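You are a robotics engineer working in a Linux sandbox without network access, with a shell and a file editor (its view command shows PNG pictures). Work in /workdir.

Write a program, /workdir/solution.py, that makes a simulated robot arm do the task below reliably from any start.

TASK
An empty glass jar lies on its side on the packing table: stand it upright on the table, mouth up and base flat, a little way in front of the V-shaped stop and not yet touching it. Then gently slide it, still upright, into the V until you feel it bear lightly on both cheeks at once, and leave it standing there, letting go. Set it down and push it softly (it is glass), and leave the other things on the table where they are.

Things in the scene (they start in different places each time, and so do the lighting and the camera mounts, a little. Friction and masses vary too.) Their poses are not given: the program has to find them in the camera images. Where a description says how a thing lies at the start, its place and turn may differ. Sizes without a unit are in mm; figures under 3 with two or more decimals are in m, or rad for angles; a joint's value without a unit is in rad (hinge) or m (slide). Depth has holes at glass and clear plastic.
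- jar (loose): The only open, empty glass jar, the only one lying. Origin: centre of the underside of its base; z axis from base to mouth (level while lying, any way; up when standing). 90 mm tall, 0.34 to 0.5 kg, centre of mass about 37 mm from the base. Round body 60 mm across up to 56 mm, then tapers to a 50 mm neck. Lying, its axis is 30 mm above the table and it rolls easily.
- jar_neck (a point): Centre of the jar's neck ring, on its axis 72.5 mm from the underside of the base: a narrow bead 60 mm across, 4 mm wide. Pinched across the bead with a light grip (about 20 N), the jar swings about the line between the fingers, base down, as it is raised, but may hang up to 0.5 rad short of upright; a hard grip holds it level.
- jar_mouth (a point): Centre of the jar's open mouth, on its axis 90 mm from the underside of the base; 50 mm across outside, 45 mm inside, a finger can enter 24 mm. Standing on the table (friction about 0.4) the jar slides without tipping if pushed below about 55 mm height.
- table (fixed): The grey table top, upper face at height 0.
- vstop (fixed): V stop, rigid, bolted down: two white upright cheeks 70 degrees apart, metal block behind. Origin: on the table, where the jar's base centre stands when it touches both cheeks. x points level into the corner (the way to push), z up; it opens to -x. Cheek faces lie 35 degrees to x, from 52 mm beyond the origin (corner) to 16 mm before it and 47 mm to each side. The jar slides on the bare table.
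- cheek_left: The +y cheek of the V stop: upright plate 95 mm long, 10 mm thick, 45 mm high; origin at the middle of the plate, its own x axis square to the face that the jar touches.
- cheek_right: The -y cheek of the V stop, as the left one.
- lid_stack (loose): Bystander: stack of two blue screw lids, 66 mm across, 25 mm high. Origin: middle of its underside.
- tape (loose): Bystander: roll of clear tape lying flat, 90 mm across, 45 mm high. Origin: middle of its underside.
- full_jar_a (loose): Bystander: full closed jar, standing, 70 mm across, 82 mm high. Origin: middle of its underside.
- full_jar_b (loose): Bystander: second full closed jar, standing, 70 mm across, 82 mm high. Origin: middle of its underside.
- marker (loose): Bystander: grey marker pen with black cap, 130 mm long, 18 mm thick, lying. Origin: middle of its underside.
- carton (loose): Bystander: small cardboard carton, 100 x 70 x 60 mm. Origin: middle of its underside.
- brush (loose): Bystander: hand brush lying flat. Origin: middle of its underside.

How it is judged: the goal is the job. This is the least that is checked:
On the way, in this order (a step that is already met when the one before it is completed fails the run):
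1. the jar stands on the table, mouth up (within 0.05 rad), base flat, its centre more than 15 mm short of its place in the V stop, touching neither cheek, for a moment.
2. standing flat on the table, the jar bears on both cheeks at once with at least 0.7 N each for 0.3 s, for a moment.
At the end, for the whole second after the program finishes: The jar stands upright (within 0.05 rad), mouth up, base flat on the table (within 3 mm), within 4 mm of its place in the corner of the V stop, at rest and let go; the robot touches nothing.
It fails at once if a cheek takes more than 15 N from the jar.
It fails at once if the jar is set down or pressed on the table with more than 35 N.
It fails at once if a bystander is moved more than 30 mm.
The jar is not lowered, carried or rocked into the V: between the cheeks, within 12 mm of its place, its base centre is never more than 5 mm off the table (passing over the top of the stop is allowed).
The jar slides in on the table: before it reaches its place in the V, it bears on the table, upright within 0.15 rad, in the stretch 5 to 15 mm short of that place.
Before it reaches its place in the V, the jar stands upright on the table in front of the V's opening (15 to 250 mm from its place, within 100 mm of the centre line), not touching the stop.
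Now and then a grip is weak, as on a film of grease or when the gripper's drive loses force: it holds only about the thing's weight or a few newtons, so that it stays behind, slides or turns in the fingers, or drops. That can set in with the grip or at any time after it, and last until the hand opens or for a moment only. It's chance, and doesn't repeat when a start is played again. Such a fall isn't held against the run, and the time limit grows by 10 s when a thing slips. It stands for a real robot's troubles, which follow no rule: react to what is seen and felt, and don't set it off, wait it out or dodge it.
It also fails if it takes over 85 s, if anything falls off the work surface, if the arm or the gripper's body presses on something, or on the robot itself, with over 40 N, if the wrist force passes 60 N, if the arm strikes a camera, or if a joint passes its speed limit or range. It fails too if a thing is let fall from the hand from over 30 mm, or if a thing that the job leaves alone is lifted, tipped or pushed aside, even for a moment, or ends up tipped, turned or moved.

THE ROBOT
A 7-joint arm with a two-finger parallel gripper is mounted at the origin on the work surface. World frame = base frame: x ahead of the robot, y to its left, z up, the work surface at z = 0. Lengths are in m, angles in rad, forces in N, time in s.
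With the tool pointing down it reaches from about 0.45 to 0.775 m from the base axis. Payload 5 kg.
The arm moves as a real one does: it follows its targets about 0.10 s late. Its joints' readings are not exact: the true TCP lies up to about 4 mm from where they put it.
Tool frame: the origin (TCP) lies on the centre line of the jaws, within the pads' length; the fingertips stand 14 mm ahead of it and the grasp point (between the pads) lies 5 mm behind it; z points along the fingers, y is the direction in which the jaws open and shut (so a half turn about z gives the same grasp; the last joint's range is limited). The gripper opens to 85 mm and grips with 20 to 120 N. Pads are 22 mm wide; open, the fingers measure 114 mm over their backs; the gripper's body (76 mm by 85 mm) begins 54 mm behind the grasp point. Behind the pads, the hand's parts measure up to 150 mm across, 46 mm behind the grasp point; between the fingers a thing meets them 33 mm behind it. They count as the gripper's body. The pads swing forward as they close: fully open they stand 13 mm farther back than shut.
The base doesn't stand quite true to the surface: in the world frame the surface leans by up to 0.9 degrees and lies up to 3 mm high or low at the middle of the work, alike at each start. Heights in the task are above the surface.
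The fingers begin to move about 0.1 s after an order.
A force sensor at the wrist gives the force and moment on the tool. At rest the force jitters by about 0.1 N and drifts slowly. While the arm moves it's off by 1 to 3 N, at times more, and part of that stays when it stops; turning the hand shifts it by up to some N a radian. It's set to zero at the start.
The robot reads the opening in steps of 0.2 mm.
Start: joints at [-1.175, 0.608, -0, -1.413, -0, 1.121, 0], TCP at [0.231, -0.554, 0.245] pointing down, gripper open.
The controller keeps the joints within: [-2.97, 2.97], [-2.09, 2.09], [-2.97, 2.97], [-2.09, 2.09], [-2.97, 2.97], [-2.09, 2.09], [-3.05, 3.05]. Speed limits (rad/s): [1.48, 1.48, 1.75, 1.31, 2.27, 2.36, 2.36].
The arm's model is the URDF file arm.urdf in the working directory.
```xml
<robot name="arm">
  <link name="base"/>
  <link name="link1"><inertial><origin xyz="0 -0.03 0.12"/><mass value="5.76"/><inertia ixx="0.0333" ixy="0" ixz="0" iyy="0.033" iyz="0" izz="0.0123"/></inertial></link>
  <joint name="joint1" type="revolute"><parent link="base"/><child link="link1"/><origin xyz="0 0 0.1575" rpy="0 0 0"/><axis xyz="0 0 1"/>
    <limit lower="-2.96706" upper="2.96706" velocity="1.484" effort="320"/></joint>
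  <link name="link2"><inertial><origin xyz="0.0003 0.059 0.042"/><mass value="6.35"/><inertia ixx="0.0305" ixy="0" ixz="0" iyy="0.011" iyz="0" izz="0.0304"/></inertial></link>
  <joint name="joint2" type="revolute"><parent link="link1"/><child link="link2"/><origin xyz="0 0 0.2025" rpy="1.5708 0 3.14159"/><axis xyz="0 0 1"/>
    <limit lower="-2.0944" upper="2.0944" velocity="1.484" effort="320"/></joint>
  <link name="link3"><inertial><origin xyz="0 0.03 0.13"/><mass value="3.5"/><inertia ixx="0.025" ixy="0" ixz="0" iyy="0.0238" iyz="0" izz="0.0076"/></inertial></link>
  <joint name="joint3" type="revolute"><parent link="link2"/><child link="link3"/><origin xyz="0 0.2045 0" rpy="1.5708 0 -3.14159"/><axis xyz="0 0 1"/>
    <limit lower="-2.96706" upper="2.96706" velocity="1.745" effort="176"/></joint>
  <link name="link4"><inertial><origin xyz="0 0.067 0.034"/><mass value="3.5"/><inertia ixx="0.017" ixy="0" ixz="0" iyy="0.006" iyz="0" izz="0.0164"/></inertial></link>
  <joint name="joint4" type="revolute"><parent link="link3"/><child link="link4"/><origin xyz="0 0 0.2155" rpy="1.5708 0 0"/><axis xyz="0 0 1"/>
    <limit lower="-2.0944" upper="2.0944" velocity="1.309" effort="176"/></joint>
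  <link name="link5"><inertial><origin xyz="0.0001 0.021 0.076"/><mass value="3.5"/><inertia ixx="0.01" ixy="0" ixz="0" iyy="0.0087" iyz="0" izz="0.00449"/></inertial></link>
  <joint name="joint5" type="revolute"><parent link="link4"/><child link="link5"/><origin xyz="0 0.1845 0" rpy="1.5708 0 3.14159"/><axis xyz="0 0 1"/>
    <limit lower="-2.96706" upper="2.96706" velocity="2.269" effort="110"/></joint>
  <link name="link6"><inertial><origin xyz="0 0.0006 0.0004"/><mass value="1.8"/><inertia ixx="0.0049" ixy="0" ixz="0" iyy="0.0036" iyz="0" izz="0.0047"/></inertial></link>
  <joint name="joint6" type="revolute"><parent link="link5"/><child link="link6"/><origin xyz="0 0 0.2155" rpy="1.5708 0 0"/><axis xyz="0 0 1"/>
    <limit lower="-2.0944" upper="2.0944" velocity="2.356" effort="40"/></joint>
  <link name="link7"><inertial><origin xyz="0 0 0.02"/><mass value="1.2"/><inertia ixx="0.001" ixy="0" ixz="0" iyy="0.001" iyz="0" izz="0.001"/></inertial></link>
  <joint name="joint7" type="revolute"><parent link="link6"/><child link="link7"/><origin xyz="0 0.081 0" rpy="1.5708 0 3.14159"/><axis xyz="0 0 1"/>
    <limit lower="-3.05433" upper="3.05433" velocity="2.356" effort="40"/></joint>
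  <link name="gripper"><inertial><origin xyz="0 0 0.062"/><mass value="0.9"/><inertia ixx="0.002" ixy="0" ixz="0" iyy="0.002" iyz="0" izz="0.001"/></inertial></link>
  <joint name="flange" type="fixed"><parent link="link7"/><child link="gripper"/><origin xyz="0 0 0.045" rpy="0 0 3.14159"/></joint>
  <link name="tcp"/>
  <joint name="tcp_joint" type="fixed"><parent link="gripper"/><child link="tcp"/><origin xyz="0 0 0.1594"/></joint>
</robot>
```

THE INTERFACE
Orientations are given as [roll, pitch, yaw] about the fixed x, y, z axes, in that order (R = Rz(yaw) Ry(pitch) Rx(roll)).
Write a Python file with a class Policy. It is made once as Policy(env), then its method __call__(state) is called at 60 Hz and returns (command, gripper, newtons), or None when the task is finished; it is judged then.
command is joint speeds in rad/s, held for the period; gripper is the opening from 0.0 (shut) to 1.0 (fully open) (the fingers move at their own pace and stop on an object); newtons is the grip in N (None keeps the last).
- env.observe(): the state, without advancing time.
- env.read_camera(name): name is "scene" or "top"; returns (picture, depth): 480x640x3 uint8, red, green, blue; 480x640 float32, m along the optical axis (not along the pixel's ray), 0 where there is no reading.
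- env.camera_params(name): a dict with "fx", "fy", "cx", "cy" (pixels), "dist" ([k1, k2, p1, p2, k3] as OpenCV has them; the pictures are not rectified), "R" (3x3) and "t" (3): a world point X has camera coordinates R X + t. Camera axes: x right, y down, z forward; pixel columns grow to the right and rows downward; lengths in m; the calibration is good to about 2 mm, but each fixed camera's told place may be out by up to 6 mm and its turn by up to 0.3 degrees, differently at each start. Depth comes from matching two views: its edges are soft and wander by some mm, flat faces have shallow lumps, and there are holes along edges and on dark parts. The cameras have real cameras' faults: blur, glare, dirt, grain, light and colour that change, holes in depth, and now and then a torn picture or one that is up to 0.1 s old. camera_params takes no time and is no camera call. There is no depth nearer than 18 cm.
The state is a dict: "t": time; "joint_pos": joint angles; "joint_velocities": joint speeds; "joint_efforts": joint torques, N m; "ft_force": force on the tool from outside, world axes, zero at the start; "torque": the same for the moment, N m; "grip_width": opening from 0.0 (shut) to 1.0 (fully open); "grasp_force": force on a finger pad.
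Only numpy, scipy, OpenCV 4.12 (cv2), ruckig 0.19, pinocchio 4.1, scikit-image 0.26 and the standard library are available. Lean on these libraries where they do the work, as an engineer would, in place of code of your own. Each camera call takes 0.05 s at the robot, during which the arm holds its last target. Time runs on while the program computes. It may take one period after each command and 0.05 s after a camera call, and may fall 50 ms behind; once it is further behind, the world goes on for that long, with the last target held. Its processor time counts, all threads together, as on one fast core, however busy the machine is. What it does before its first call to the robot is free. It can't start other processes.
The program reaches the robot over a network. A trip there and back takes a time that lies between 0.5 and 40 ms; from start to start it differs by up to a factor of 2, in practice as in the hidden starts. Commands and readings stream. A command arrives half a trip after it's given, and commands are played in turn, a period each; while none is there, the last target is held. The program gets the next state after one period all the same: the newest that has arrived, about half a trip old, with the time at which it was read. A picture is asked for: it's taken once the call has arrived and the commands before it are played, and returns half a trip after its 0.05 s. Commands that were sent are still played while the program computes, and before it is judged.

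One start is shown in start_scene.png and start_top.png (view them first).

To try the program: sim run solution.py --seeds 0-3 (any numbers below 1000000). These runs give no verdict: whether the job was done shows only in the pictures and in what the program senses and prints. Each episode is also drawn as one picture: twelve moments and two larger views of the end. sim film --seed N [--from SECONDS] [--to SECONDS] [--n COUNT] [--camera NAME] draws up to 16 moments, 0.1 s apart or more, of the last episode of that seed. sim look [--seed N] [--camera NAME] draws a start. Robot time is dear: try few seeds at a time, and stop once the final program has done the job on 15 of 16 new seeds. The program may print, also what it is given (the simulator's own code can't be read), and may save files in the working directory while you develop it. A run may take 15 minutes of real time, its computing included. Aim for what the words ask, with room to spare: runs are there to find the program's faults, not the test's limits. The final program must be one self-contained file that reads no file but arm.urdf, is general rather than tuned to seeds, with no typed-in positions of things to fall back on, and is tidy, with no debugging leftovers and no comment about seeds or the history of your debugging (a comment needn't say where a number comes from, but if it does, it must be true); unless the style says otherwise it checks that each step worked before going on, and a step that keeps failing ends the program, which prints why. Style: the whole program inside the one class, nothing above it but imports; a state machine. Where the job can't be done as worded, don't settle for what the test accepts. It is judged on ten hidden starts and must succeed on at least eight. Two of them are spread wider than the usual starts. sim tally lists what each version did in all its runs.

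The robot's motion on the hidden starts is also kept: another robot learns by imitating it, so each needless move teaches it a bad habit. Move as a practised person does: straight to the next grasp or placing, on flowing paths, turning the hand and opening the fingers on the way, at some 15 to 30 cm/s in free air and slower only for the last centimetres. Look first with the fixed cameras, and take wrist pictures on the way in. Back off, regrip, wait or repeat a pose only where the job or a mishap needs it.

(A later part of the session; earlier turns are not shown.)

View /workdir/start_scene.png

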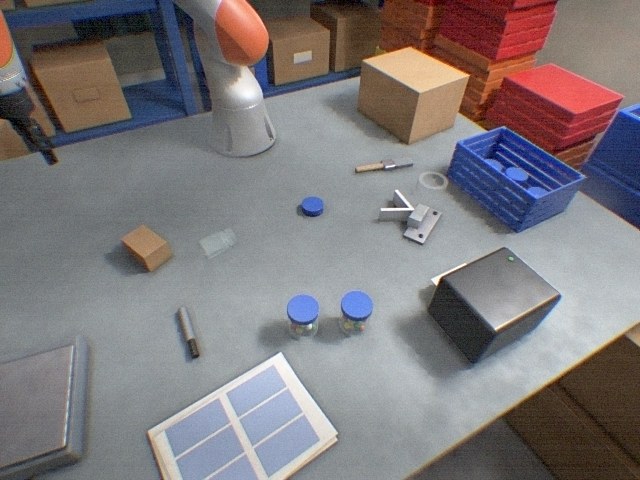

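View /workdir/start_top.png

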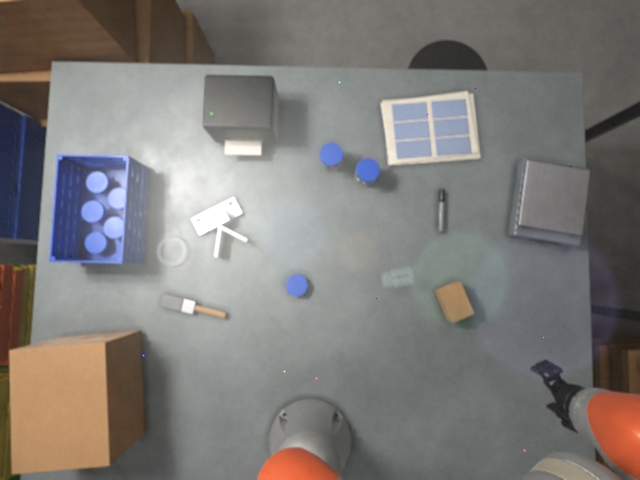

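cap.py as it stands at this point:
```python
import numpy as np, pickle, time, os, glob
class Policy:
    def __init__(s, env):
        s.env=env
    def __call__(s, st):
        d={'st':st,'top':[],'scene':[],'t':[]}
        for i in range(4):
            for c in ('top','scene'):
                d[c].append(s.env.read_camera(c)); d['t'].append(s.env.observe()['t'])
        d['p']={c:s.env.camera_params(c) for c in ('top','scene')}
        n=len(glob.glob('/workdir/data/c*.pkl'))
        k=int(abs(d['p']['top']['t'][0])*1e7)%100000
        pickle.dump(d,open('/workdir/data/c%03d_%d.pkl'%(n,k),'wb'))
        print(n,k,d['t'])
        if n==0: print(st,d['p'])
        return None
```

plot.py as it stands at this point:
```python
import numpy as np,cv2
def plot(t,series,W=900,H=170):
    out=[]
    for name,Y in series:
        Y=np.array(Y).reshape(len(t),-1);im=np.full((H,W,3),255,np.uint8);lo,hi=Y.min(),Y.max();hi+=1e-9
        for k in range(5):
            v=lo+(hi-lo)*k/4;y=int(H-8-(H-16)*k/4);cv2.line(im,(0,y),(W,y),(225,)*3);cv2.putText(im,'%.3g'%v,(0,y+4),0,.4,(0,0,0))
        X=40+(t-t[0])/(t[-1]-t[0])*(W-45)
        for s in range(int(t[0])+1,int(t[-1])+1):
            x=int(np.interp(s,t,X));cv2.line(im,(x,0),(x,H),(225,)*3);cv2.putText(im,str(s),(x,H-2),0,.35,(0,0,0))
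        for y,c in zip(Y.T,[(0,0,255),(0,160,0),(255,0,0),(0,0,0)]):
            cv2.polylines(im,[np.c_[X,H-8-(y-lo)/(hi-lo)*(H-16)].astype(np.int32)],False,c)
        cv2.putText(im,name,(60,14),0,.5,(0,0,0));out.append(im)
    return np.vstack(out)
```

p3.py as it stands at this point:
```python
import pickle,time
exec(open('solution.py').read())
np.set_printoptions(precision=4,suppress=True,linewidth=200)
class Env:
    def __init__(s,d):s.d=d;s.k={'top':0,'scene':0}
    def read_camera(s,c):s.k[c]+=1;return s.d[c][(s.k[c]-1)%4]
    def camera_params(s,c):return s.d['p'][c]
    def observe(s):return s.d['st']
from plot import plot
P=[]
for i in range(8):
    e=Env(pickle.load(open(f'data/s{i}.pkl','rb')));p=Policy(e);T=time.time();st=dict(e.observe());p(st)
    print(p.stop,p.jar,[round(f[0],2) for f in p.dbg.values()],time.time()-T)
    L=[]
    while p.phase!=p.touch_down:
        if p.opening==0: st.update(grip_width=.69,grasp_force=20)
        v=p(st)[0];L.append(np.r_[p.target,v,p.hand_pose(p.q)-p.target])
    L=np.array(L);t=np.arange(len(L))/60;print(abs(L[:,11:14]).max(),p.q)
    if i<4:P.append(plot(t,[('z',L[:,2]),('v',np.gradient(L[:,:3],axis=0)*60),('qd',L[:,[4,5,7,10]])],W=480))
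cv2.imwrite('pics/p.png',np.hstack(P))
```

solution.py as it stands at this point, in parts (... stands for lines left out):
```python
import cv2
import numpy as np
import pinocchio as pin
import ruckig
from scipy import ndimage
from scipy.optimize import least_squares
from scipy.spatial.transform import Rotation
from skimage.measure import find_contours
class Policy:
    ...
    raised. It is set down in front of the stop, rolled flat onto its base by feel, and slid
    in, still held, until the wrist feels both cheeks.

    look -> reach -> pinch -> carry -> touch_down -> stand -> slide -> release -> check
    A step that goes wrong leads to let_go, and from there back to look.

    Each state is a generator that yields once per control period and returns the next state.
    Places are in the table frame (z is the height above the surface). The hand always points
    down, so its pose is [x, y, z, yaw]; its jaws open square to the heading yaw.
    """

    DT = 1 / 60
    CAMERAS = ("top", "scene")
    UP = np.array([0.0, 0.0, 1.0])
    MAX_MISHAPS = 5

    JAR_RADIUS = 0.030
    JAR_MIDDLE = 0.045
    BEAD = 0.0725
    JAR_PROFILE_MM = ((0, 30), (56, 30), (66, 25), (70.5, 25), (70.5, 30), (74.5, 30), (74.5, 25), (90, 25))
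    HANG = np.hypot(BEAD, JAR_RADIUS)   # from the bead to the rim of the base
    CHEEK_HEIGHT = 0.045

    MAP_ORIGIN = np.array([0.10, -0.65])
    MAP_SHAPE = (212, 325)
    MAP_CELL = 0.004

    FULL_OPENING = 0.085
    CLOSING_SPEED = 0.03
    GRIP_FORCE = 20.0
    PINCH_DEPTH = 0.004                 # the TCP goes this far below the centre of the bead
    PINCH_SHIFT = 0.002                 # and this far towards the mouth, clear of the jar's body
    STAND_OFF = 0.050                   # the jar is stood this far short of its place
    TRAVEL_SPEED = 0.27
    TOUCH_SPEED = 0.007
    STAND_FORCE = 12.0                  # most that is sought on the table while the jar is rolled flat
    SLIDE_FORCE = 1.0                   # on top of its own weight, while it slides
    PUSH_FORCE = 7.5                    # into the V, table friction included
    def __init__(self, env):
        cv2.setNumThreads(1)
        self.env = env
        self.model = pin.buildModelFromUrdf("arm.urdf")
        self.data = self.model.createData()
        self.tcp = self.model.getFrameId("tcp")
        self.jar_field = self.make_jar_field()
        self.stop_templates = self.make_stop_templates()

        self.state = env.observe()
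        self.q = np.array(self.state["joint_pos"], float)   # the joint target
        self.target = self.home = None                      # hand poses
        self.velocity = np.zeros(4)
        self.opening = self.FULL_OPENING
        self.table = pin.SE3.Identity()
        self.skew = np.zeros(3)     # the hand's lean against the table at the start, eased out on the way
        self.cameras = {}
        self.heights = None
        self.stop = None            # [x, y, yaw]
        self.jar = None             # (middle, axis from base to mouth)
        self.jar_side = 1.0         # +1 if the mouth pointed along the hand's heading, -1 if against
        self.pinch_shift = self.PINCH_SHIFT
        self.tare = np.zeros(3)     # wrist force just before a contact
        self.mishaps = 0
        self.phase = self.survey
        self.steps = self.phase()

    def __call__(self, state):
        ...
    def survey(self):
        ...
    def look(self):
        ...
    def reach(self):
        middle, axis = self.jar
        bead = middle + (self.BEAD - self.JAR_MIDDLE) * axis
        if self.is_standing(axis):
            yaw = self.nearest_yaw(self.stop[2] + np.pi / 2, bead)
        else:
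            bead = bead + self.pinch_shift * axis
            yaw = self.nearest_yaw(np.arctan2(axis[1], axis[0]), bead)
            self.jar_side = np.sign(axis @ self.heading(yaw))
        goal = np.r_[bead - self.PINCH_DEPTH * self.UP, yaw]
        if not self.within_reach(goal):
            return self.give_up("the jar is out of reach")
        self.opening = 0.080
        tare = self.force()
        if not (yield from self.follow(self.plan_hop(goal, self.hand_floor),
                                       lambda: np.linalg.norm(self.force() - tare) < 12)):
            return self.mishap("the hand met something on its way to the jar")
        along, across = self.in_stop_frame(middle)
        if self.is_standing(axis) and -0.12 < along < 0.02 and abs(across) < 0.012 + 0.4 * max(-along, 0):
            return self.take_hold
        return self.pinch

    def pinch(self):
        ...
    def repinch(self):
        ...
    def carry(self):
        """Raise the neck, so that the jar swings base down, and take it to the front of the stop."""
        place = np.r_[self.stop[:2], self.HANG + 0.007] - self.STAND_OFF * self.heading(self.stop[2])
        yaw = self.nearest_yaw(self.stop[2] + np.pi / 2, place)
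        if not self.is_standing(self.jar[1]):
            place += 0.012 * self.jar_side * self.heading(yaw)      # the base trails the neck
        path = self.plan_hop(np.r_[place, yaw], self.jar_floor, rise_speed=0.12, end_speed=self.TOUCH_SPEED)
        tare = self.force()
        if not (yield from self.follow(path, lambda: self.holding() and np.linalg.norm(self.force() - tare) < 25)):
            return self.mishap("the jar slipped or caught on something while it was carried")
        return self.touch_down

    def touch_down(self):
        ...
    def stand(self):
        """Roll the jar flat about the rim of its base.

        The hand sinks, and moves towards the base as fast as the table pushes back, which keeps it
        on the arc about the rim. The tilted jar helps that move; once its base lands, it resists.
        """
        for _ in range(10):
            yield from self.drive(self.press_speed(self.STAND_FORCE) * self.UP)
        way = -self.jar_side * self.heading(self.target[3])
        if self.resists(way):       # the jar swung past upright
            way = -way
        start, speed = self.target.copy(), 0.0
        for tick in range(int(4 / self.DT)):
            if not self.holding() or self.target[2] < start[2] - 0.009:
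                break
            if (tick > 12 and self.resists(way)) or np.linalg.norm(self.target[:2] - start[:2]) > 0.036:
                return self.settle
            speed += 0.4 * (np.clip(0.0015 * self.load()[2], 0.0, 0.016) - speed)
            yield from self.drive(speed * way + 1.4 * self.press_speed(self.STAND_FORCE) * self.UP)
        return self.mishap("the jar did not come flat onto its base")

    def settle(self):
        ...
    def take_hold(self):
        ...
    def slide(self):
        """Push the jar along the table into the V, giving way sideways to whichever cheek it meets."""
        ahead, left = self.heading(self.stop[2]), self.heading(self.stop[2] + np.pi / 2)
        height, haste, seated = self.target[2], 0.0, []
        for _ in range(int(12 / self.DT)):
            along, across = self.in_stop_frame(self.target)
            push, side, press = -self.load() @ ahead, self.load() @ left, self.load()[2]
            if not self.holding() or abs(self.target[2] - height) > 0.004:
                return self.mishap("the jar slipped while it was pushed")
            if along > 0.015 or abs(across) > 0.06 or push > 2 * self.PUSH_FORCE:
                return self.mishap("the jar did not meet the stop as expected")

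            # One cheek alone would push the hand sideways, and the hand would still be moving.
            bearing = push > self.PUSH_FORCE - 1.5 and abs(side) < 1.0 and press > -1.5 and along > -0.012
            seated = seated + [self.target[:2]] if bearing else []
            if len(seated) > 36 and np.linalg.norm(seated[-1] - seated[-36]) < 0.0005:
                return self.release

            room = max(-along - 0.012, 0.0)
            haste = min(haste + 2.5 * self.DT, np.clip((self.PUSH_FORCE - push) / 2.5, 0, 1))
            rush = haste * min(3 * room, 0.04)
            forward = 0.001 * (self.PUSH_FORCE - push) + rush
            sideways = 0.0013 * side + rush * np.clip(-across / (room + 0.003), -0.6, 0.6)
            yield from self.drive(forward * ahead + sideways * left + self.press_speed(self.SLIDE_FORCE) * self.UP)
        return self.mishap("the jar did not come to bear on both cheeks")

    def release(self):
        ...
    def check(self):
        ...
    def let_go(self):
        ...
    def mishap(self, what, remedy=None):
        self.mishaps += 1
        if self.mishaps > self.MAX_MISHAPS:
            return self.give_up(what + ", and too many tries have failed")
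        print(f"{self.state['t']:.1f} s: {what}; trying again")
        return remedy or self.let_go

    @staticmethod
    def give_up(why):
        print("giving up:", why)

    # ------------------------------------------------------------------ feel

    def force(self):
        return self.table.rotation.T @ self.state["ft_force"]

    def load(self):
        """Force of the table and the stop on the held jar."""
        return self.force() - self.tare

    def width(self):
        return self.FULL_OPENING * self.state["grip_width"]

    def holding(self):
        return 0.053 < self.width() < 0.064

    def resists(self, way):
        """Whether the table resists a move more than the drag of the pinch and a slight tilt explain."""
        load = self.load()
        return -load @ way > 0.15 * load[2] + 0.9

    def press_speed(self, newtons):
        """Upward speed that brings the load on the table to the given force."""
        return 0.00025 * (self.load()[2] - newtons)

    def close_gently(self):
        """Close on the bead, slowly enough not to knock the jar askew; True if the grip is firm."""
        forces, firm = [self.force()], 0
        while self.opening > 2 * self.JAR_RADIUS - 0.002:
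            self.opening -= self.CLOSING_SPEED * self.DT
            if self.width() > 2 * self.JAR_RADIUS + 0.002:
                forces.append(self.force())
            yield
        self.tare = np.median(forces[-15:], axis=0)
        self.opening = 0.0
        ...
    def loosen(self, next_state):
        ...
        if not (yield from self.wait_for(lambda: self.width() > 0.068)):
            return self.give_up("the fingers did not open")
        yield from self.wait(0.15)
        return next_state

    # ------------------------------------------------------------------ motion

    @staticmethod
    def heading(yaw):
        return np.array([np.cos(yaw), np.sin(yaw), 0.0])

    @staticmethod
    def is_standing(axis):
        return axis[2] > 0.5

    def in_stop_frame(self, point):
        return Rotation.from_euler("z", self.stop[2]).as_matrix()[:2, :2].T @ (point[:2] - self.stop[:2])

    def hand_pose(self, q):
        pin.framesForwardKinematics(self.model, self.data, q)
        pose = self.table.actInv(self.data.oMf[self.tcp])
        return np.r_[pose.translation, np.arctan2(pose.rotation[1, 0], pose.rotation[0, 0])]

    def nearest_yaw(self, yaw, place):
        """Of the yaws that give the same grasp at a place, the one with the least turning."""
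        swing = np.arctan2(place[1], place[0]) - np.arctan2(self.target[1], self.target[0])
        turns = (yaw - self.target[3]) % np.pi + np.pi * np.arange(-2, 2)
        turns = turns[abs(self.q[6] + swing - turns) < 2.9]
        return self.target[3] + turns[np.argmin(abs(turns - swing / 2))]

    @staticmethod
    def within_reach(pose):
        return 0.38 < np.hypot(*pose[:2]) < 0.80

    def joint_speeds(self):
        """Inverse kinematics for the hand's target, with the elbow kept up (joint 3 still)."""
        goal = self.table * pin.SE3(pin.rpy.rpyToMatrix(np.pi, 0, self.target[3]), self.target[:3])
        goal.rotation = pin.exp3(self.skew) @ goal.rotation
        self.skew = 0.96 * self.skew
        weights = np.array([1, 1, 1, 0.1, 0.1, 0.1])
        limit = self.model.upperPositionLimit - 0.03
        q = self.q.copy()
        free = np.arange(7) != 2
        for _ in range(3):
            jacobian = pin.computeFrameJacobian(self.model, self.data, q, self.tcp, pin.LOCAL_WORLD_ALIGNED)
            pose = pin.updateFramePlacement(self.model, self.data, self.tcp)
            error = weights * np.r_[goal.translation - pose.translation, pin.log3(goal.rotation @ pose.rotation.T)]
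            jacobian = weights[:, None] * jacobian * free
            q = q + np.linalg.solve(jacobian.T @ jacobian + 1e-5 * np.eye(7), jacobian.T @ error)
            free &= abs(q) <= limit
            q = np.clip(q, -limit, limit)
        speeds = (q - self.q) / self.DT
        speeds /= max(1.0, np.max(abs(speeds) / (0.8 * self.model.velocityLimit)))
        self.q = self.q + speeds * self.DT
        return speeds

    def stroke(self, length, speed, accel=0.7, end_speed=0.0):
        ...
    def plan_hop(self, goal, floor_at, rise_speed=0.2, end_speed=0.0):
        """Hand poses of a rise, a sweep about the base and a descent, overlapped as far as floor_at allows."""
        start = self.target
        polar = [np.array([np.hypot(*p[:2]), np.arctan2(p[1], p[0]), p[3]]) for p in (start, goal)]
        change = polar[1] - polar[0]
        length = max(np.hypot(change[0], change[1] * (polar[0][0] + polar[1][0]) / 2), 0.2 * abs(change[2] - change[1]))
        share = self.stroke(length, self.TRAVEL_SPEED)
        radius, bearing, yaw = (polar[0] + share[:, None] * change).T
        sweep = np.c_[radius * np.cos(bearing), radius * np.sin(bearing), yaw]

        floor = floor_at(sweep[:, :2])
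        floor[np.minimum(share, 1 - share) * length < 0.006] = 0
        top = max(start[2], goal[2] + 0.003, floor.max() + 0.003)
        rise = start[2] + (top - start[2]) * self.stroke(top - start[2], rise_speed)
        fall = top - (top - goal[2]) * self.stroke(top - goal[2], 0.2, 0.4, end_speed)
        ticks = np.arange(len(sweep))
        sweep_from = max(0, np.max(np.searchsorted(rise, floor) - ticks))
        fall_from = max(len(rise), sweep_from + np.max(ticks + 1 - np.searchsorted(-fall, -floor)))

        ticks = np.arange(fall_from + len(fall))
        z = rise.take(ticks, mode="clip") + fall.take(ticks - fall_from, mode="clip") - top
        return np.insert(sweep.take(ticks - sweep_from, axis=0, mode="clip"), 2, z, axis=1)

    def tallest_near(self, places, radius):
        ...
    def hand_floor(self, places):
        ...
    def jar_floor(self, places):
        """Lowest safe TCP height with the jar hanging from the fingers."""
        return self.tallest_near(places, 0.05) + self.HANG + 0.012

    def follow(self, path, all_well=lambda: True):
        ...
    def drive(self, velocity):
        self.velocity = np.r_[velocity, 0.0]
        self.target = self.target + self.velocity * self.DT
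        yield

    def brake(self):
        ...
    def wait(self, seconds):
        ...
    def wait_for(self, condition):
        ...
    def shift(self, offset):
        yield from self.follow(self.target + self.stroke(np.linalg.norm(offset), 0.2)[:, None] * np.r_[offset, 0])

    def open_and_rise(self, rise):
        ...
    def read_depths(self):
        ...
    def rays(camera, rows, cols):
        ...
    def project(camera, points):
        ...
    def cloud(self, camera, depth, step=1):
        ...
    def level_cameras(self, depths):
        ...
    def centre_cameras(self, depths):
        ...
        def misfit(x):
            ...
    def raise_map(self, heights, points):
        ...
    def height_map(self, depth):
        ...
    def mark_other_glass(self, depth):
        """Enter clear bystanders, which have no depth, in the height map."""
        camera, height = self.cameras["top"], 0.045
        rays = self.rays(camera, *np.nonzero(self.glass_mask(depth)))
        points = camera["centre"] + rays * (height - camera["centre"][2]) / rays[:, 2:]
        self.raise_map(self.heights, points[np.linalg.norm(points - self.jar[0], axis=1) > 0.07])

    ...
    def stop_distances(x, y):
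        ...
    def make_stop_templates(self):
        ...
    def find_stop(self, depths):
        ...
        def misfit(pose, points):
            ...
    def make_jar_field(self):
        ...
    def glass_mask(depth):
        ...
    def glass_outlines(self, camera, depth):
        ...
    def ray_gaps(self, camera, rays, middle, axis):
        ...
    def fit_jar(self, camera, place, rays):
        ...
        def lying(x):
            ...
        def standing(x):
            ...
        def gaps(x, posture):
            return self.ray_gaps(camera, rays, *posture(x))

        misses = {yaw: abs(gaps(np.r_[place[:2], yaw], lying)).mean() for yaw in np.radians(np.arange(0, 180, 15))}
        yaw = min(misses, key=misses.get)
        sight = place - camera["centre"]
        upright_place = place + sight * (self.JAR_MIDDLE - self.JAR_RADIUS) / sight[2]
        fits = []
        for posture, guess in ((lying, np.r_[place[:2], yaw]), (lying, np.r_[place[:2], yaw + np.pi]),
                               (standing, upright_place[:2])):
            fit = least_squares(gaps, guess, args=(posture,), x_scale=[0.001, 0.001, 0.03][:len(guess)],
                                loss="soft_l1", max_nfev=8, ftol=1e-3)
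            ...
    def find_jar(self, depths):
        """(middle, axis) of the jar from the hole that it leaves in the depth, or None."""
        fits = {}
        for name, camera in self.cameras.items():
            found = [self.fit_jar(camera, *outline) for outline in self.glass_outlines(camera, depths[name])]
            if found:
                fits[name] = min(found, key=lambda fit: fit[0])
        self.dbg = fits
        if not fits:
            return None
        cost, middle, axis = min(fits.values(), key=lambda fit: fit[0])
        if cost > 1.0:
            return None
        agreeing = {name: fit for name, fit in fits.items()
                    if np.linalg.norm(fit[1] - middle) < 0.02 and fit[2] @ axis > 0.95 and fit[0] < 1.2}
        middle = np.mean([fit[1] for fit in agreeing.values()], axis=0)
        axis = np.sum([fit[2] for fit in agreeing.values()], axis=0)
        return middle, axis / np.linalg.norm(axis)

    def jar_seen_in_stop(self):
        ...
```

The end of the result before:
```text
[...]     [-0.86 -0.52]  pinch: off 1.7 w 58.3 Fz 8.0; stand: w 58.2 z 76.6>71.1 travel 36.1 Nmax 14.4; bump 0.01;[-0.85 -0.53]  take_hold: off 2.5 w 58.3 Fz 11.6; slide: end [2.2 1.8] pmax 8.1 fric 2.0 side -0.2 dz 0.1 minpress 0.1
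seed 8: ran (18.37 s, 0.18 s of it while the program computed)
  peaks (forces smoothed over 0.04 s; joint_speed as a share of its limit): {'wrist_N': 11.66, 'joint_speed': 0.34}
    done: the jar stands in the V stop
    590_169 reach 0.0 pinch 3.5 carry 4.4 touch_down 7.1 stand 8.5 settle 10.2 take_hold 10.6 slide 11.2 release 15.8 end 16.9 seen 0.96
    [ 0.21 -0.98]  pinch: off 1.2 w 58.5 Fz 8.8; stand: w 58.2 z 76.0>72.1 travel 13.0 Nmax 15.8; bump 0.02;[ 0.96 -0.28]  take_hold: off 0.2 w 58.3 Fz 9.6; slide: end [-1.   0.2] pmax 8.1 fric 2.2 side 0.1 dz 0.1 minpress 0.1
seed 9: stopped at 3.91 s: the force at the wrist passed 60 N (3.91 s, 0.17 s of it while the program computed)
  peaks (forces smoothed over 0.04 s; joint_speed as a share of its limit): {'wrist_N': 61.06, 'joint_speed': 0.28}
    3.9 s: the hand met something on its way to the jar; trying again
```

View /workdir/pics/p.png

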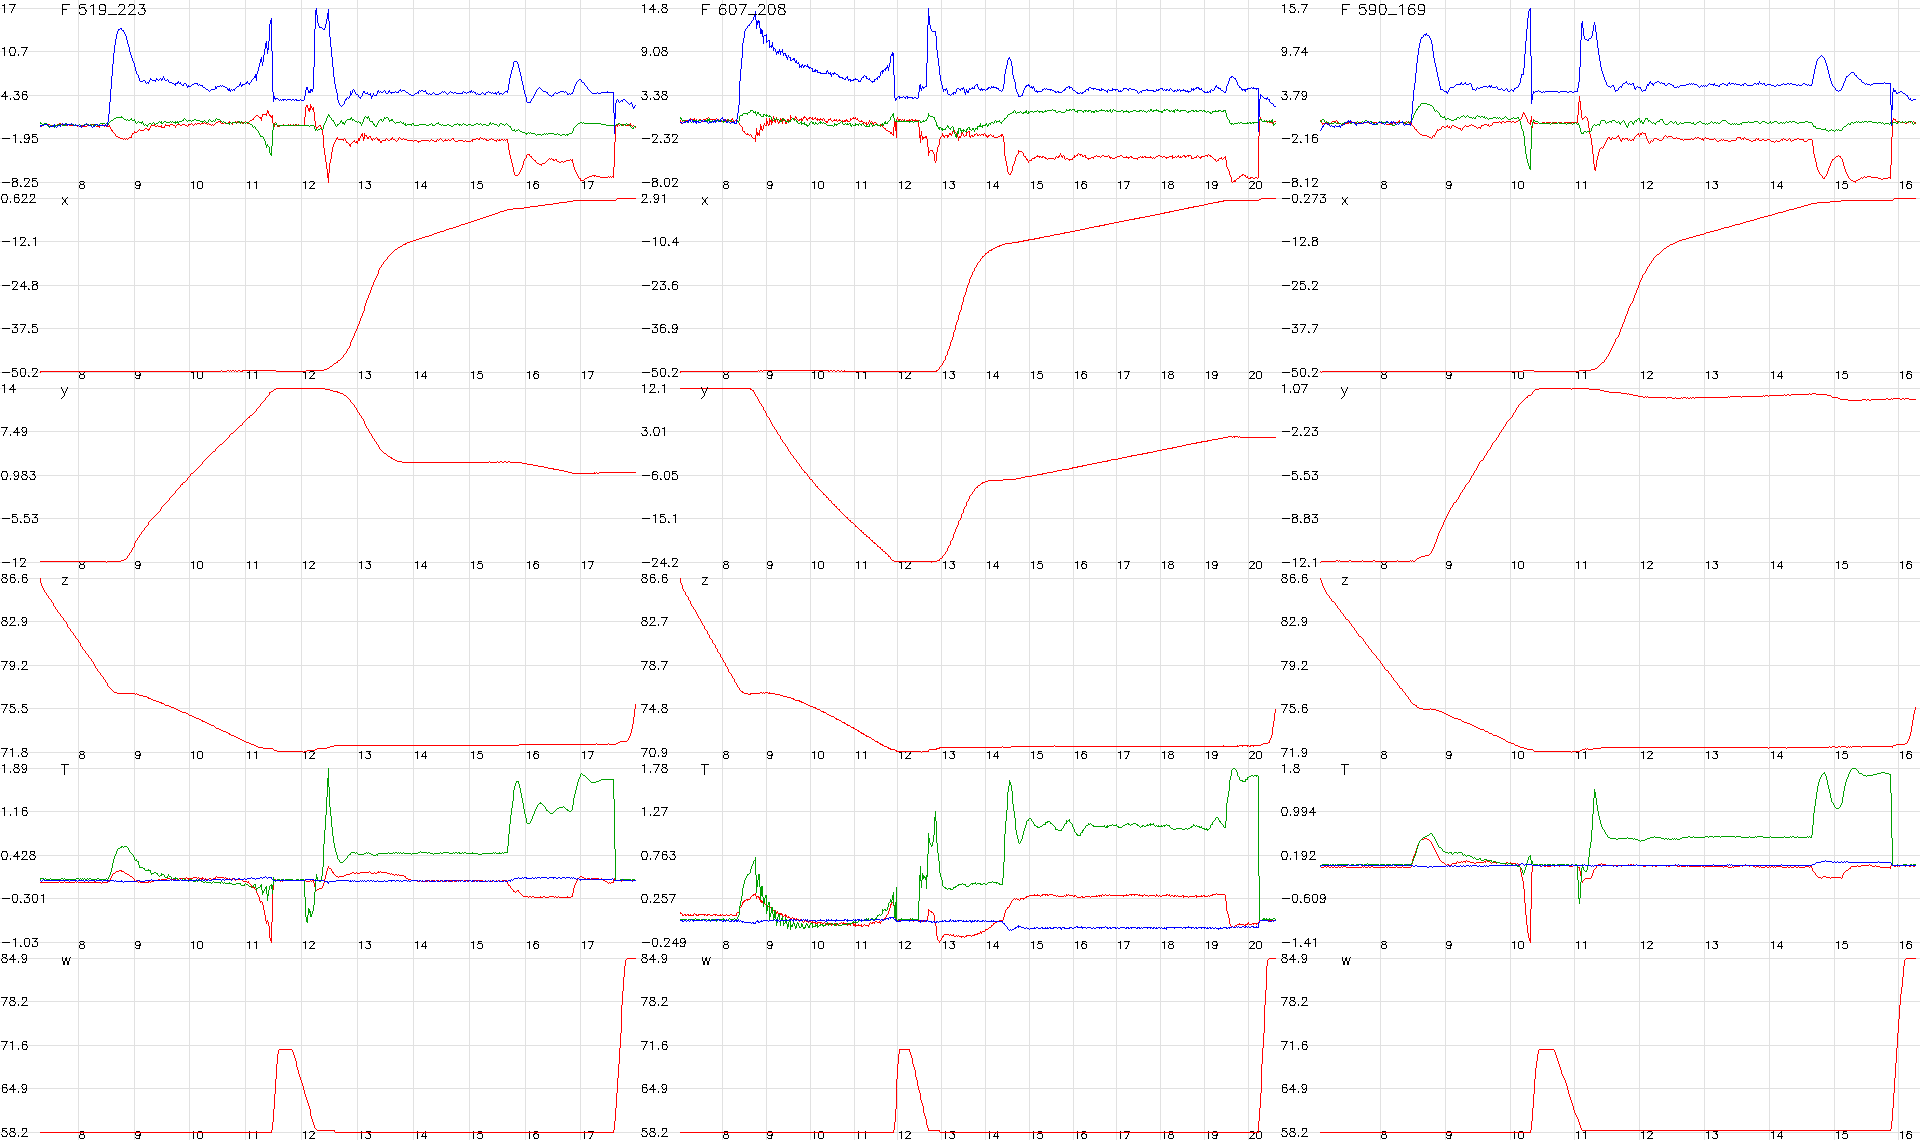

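```bash
cd /workdir; sim film --seed 9 --from 2.4 --to 3.9 --n 6; sim run cap.py --seeds 9 | tail -2; mv data/c0* data/s9.pkl; sed 's/range(8)/[9]/' p5.py > p6.py; echo "p.heights=p.height_map(d['top']);print(j,p.find_stop(d),p.table);h=(np.clip(p.heights/.1,0,1)*255).astype(np.uint8);cv2.imwrite('pics/z.png',np.hstack([e.d['top'][0][0][...,::-1],cv2.resize(cv2.applyColorMap(h[::-1,::-1],cv2.COLORMAP_TURBO),(736,480))]))" >> p6.py; python3 p6.py
```

View /workdir/pics/z.png

```text
picture: /workdir/pics/part_0_9.png
           [-0.58289489,  0.36151262, -0.72769648]]), 't': array([-0.30804929, -0.3356504 ,  1.36547861])}}
1 run
[ 0.6567 -0.1237  0.03  ] [-2.0659 -3.6762  0.    ] 0.174 {'top': [(0.17, array([ 0.66, -0.13])), (6.13, array([0.52, 0.38]))], 'scene': [(6.82, array([0.53, 0.38])), (0.81, array([ 0.66, -0.12])), (4.25, array([ 0.84, -0.03])), (4.26, array([ 0.77, -0.18]))]}
(array([ 0.6567, -0.1237,  0.03  ]), array([0.7353, 0.6778, 0.    ])) [0.6644 0.1681 0.5901]   R =
    0.999876 -3.24961e-05    -0.015771
-3.24961e-05     0.999992  -0.00412071
    0.015771   0.00412071     0.999867
  p = 6.84042e-05 1.78729e-05 -0.00691983
```

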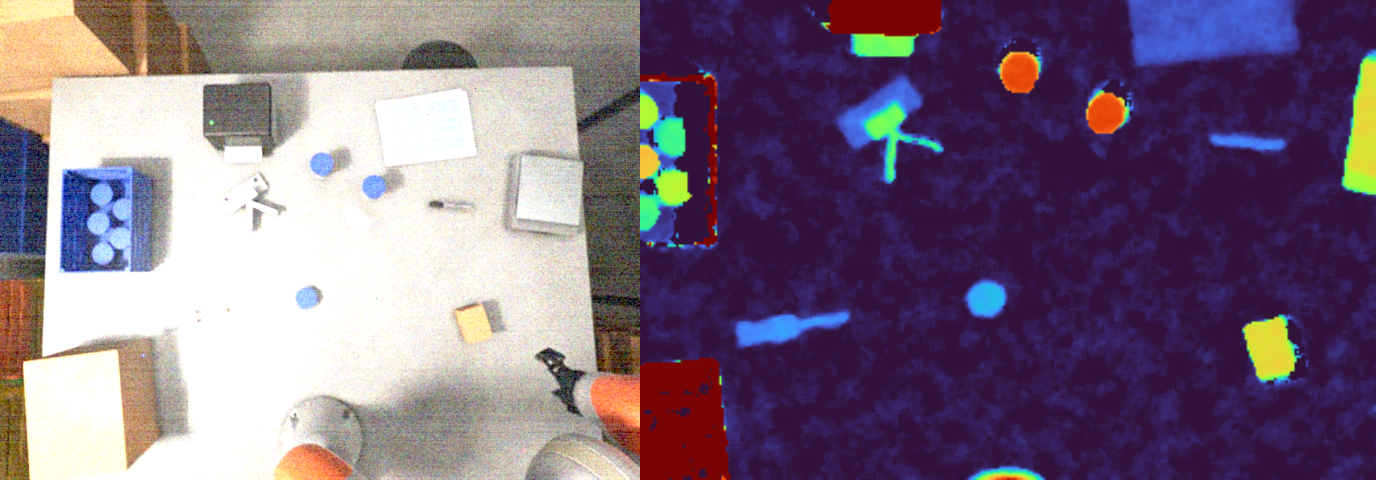

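View /workdir/pics/part_0_9.png

```bash
cd /workdir; cat > p7.py <<'E'
exec(open('p3.py').read().split('from plot')[0])
e=Env(pickle.load(open(f'data/s9.pkl','rb')));p=Policy(e);st=dict(e.observe());p(st);print(p.dbg);L=[]
while p.phase==p.reach: p(st);L.append(p.target)
print(len(L)/60);print(np.array(L)[-90::6])
cv2.imwrite('pics/z.png',np.hstack([cv2.resize(((e.d[c][k][1][v-45:v+45,u-45:u+45]==0)*255).astype(np.uint8),None,fx=4,fy=4,interpolation=0) for c in p.cameras for k in (0,1) for v,u in [map(int,p.project(p.cameras[c],p.jar[0]))]]))
E
python3 p7.py
```

View /workdir/pics/z.png

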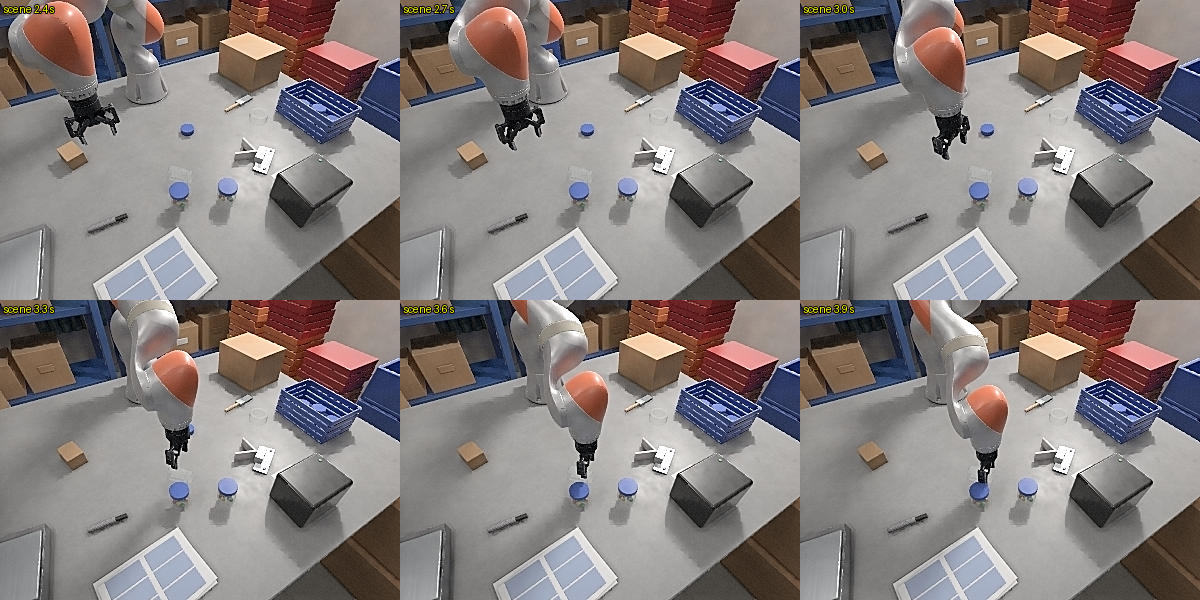

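```text
{'top': (np.float64(0.1704841159792393), array([ 0.6557, -0.1255,  0.03  ]), array([0.7389, 0.6738, 0.    ])), 'scene': (np.float64(0.8102197885678241), array([ 0.6578, -0.1219,  0.03  ]), array([0.7316, 0.6817, 0.    ]))}
3.6166666666666667
[[ 0.6116 -0.2613  0.2362  0.2687]
 [ 0.6252 -0.2369  0.2236  0.3471]
 [ 0.6378 -0.2118  0.2072  0.4256]
 [ 0.6494 -0.1861  0.1882  0.5041]
 [ 0.6598 -0.1602  0.1683  0.5814]
 [ 0.6682 -0.1367  0.1484  0.65  ]
 [ 0.6739 -0.1191  0.1285  0.7007]
 [ 0.6771 -0.1085  0.1086  0.7312]
 [ 0.6783 -0.1043  0.0887  0.743 ]
 [ 0.6784 -0.1037  0.0696  0.7447]
 [ 0.6784 -0.1037  0.0532  0.7447]
 [ 0.6784 -0.1037  0.0407  0.7447]
 [ 0.6784 -0.1037  0.0321  0.7447]
 [ 0.6784 -0.1037  0.0275  0.7447]
 [ 0.6784 -0.1037  0.0261  0.7447]]
```

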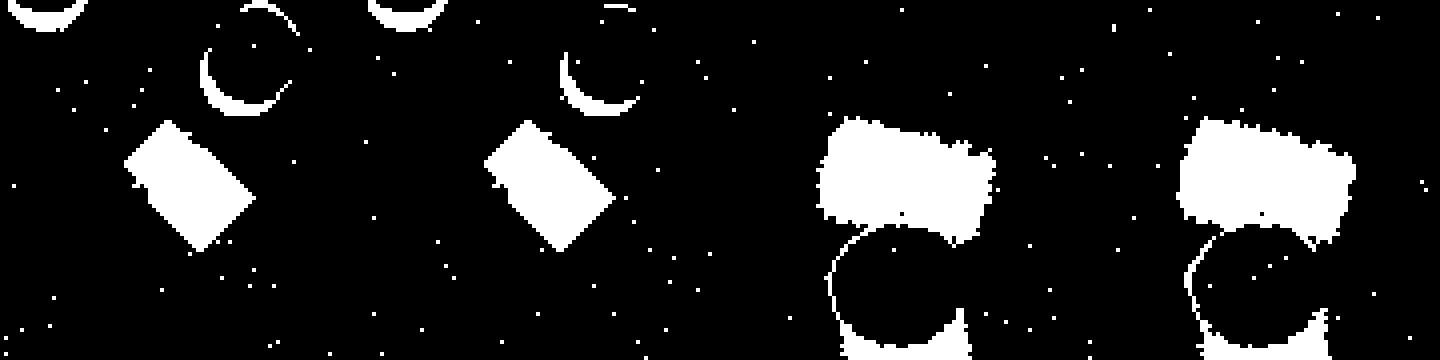

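```bash
cd /workdir; python3 - <<'E'
exec(open('ed.py').read())
sub("        middle, axis = self.jar\n        bead =","        tare = self.force()",'''        middle, axis = self.jar
        bead = middle + (self.BEAD - self.JAR_MIDDLE) * axis
        if not self.REACH[0] < np.hypot(*bead[:2]) < self.REACH[1]:
            return self.give_up("the jar is out of reach")
        if self.is_standing(axis):
            yaw = self.nearest_yaw(self.stop[2] + np.pi / 2, bead)
            grasp = self.choose_grasp(bead, yaw, [(0.0, 0.080), (0.0, 0.074)])
        else:
            yaw = self.nearest_yaw(np.arctan2(axis[1], axis[0]), bead)
            self.jar_side = np.sign(axis @ self.heading(yaw))
            grasp = self.choose_grasp(bead + self.pinch_shift * axis, yaw, self.LYING_GRASPS)
        if grasp is None:
            return self.give_up("there is no room for the hand beside the jar")
        goal, self.opening = grasp
''')
sub("    @staticmethod\n    def within_reach","    def joint_speeds",'''    @staticmethod
    def hand_rotation(yaw, roll):
        return pin.rpy.rpyToMatrix(np.pi + roll, 0, yaw)

    def choose_grasp(self, bead, yaw, choices):
        """(pose, opening) of the first (roll, opening) with ample room, else of the roomiest, else None."""
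        cells = np.argwhere(self.heights > 0.012)
        things = np.c_[self.MAP_ORIGIN + cells * self.MAP_CELL, self.heights[tuple(cells.T)]]
        things = things[np.linalg.norm(things[:, :2] - bead[:2], axis=1) < 0.12]
        least, best = 0.002, None
        for roll, opening in choices:
            rotation = self.hand_rotation(yaw, roll)
            place = bead + self.PINCH_DEPTH * rotation[:, 2]
            gaps = (place + self.hand_underside(opening) @ rotation.T)[:, None] - things
            gaps[..., 2] = np.maximum(gaps[..., 2], 0)
            room = np.linalg.norm(gaps, axis=-1).min(initial=1.0)
            if room > least:
                least, best = room, (np.r_[place, yaw, roll], opening)
            if room > 0.008:
                break
        return best

    @staticmethod
    def hand_underside(opening):
        """Points on the fingertips, the knuckles and the gripper's body, in the tool frame."""
        pad = opening / 2
        edges = [(0.011, pad + 0.005, 0.009), (0.011, pad + 0.0145, 0.009), (0.016, pad + 0.022, -0.034),
                 (0.016, pad + 0.0325, -0.034), (0.038, 0.0425, -0.059), (0.038, 0.015, -0.059)]
        return np.array([(share * x, side * y, z) for x, y, z in edges
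                         for share in np.linspace(-1, 1, 5) for side in (-1, 1)])

''')
rep("pin.SE3(pin.rpy.rpyToMatrix(np.pi, 0, self.target[3]), self.target[:3])","pin.SE3(self.hand_rotation(*self.target[3:]), self.target[:3])")
rep("np.arctan2(pose.rotation[1, 0], pose.rotation[0, 0])]","np.arctan2(pose.rotation[1, 0], pose.rotation[0, 0]), 0.0]")
rep("self.velocity = np.zeros(4)","self.velocity = np.zeros(5)")
rep("np.r_[velocity, 0.0]","np.r_[velocity, 0, 0]");rep("np.r_[offset, 0]","np.r_[offset, 0, 0]");rep("np.r_[place, yaw], self.jar_floor","np.r_[place, yaw, 0], self.jar_floor")
rep("np.arctan2(p[1], p[0]), p[3]])","np.arctan2(p[1], p[0]), *p[3:]])")
rep("radius, bearing, yaw = (","radius, bearing, yaw, roll = (");rep("np.sin(bearing), yaw]","np.sin(bearing), yaw, roll]")
rep("        length = max(np.hypot(change[0], change[1] * (polar[0][0] + polar[1][0]) / 2), 0.2 * abs(change[2] - change[1]))\n",
"""        distance = np.hypot(change[0], change[1] * (polar[0][0] + polar[1][0]) / 2)
        length = max(distance, 0.2 * abs(change[2] - change[1]), 0.2 * abs(change[3]))
""")
rep("    FULL_OPENING = 0.085\n","""    REACH = (0.38, 0.80)
    FULL_OPENING = 0.085
    # (roll, opening) by preference: the jar is round, so the hand may lean away from a neighbour.
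    LYING_GRASPS = ((0.0, 0.080), (0.15, 0.080), (-0.15, 0.080), (0.0, 0.074), (0.22, 0.076), (-0.22, 0.076),
                    (0.3, 0.074), (-0.3, 0.074))
""")
rep("""The hand always points
    down, so its pose is [x, y, z, yaw]; its jaws open square to the heading yaw.""","""The hand points down;
    its pose is [x, y, z, yaw, roll], with the jaws square to the heading yaw and the roll about it.""")
rep("        self.raise_map(self.heights, points[np.linalg.norm(points - self.jar[0], axis=1) > 0.07])","""        others = self.ray_gaps(camera, rays / np.linalg.norm(rays, axis=1, keepdims=True), *self.jar) > 8
        self.raise_map(self.heights, points[others])""")
rep("place += 0.012 *","place += 0.016 *")
rep("> 0.036:","> 0.042:");rep("np.clip(0.0015 * self.load()[2], 0.0, 0.016)","np.clip(0.0018 * self.load()[2], 0.0, 0.02)");rep("1.4 * self.press_speed","1.7 * self.press_speed")
rep("int(4 / self.DT)","int(5 / self.DT)")
rep("            sideways = 0.0013 * side + rush * np.clip(-across / (room + 0.003), -0.6, 0.6)\n","""            steer = np.clip(-across / room, -0.7, 0.7) if room > 0.002 else 0.0
            sideways = 0.0013 * side + haste * steer * forward
""")
rep("        return self.tallest_near(places, 0.05) + self.HANG + 0.012","        return np.maximum(self.tallest_near(places, 0.05) + self.HANG + 0.012, self.tallest_near(places, 0.09))")
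sub("        if cost > 1.0:","        return middle, axis /",'''        if cost > self.MAX_JAR_COST:
            return None
        agreeing = [(max(fit[0], 0.25) ** -2, *fit[1:]) for fit in fits.values()
                    if np.linalg.norm(fit[1] - middle) < 0.015 and fit[2] @ axis > 0.95]
        weights, middles, axes = zip(*agreeing)
        middle, axis = np.average(middles, axis=0, weights=weights), np.average(axes, axis=0, weights=weights)
''')
rep("    CHEEK_HEIGHT =","    MAX_JAR_COST = 0.7                  # of an outline that still counts as the jar's\n    CHEEK_HEIGHT =")
rep('loss="soft_l1", max_nfev=8, ftol=1e-3','loss="cauchy", max_nfev=12, ftol=1e-3')
save()
E
cat > p8.py <<'E'
exec(open('p3.py').read().split('from plot')[0])
rng=np.random.default_rng(0);R=[]
for i in [0,1,2,3,4,5,6,7,9]:
    e=Env(pickle.load(open(f'data/s{i}.pkl','rb')));p=Policy(e);d=p.read_depths();p.level_cameras(d);p.centre_cameras(d);j=p.find_jar(d)
    print({n:[round(float(p.fit_jar(c,*o)[0]),2) for o in p.glass_outlines(c,d[n])] for n,c in p.cameras.items()})
    for n,c in p.cameras.items():
        ref=p.dbg[n];v,u=p.project(c,j[0])
        for t in range(14):
            z=d[n].copy();a=rng.uniform(0,6.28);mode=t%2;r=rng.uniform(18,24)*(1 if n=='top' else 1.15)
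            cv2.circle(z,(int(u+r*np.cos(a)),int(v+r*np.sin(a))),[8,13][mode],[0,1.][mode],-1)
            F=[p.fit_jar(c,*o) for o in p.glass_outlines(c,z) if np.linalg.norm(o[0]-j[0])<.06]
            if F:f=min(F,key=lambda f:f[0]);R.append((n=='top',mode,f[0],np.linalg.norm(f[1]-ref[1])*1e3,f[2]@ref[2]))
R=np.array(R)
for lo,hi in((0,.3),(.3,.4),(.4,.5),(.5,.6),(.6,.7),(.7,.85),(.85,9)):
    k=(R[:,2]>lo)&(R[:,2]<=hi);print(lo,hi,k.sum(),'flips',(R[k,4]<.9).sum(),'top flips',((R[k,4]<.9)&(R[k,0]>0)).sum(),'err',np.percentile(R[k,3],[50,90,100]) if k.any() else'')
E
python3 p8.py; python3 p7.py | tail -3
```

```text
{'top': [1.63, 0.28], 'scene': [1.76, 0.24, 1.67, 1.23]}
{'top': [1.61, 0.27, 1.74], 'scene': [1.42, 0.36, 1.26, 1.68]}
{'top': [1.6, 0.24], 'scene': [1.79, 0.26, 1.43, 1.64]}
{'top': [0.27, 1.63, 1.52], 'scene': [1.49, 0.28, 1.19, 1.18]}
{'top': [1.6, 0.25], 'scene': [1.72, 0.23, 1.63, 1.27]}
{'top': [1.63, 0.27, 2.1, 1.85], 'scene': [1.45, 0.24, 1.17, 1.19]}
{'top': [0.22, 1.65], 'scene': [1.64, 0.22, 1.21, 1.59]}
{'top': [0.26, 1.63], 'scene': [1.69, 0.19, 1.22, 1.63]}
{'top': [0.14, 1.59], 'scene': [1.62, 0.48, 1.18, 1.15]}
0 0.3 36 flips 0 top flips 0 err [0.     0.1077 0.4673]
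0.3 0.4 17 flips 0 top flips 0 err [0.161  0.4491 0.7529]
0.4 0.5 23 flips 0 top flips 0 err [0.1971 1.1086 1.3234]
0.5 0.6 29 flips 0 top flips 0 err [0.264  0.8413 1.3085]
0.6 0.7 19 flips 0 top flips 0 err [0.3483 0.6791 1.4558]
0.7 0.85 21 flips 2 top flips 1 err [ 0.3085  2.1299 12.7116]
0.85 9 107 flips 31 top flips 25 err [ 0.6432 14.0456 24.6079]
 [ 0.6787 -0.1057  0.0323  0.742  -0.3   ]
 [ 0.6787 -0.1057  0.0277  0.742  -0.3   ]
 [ 0.6787 -0.1057  0.0263  0.742  -0.3   ]]
```

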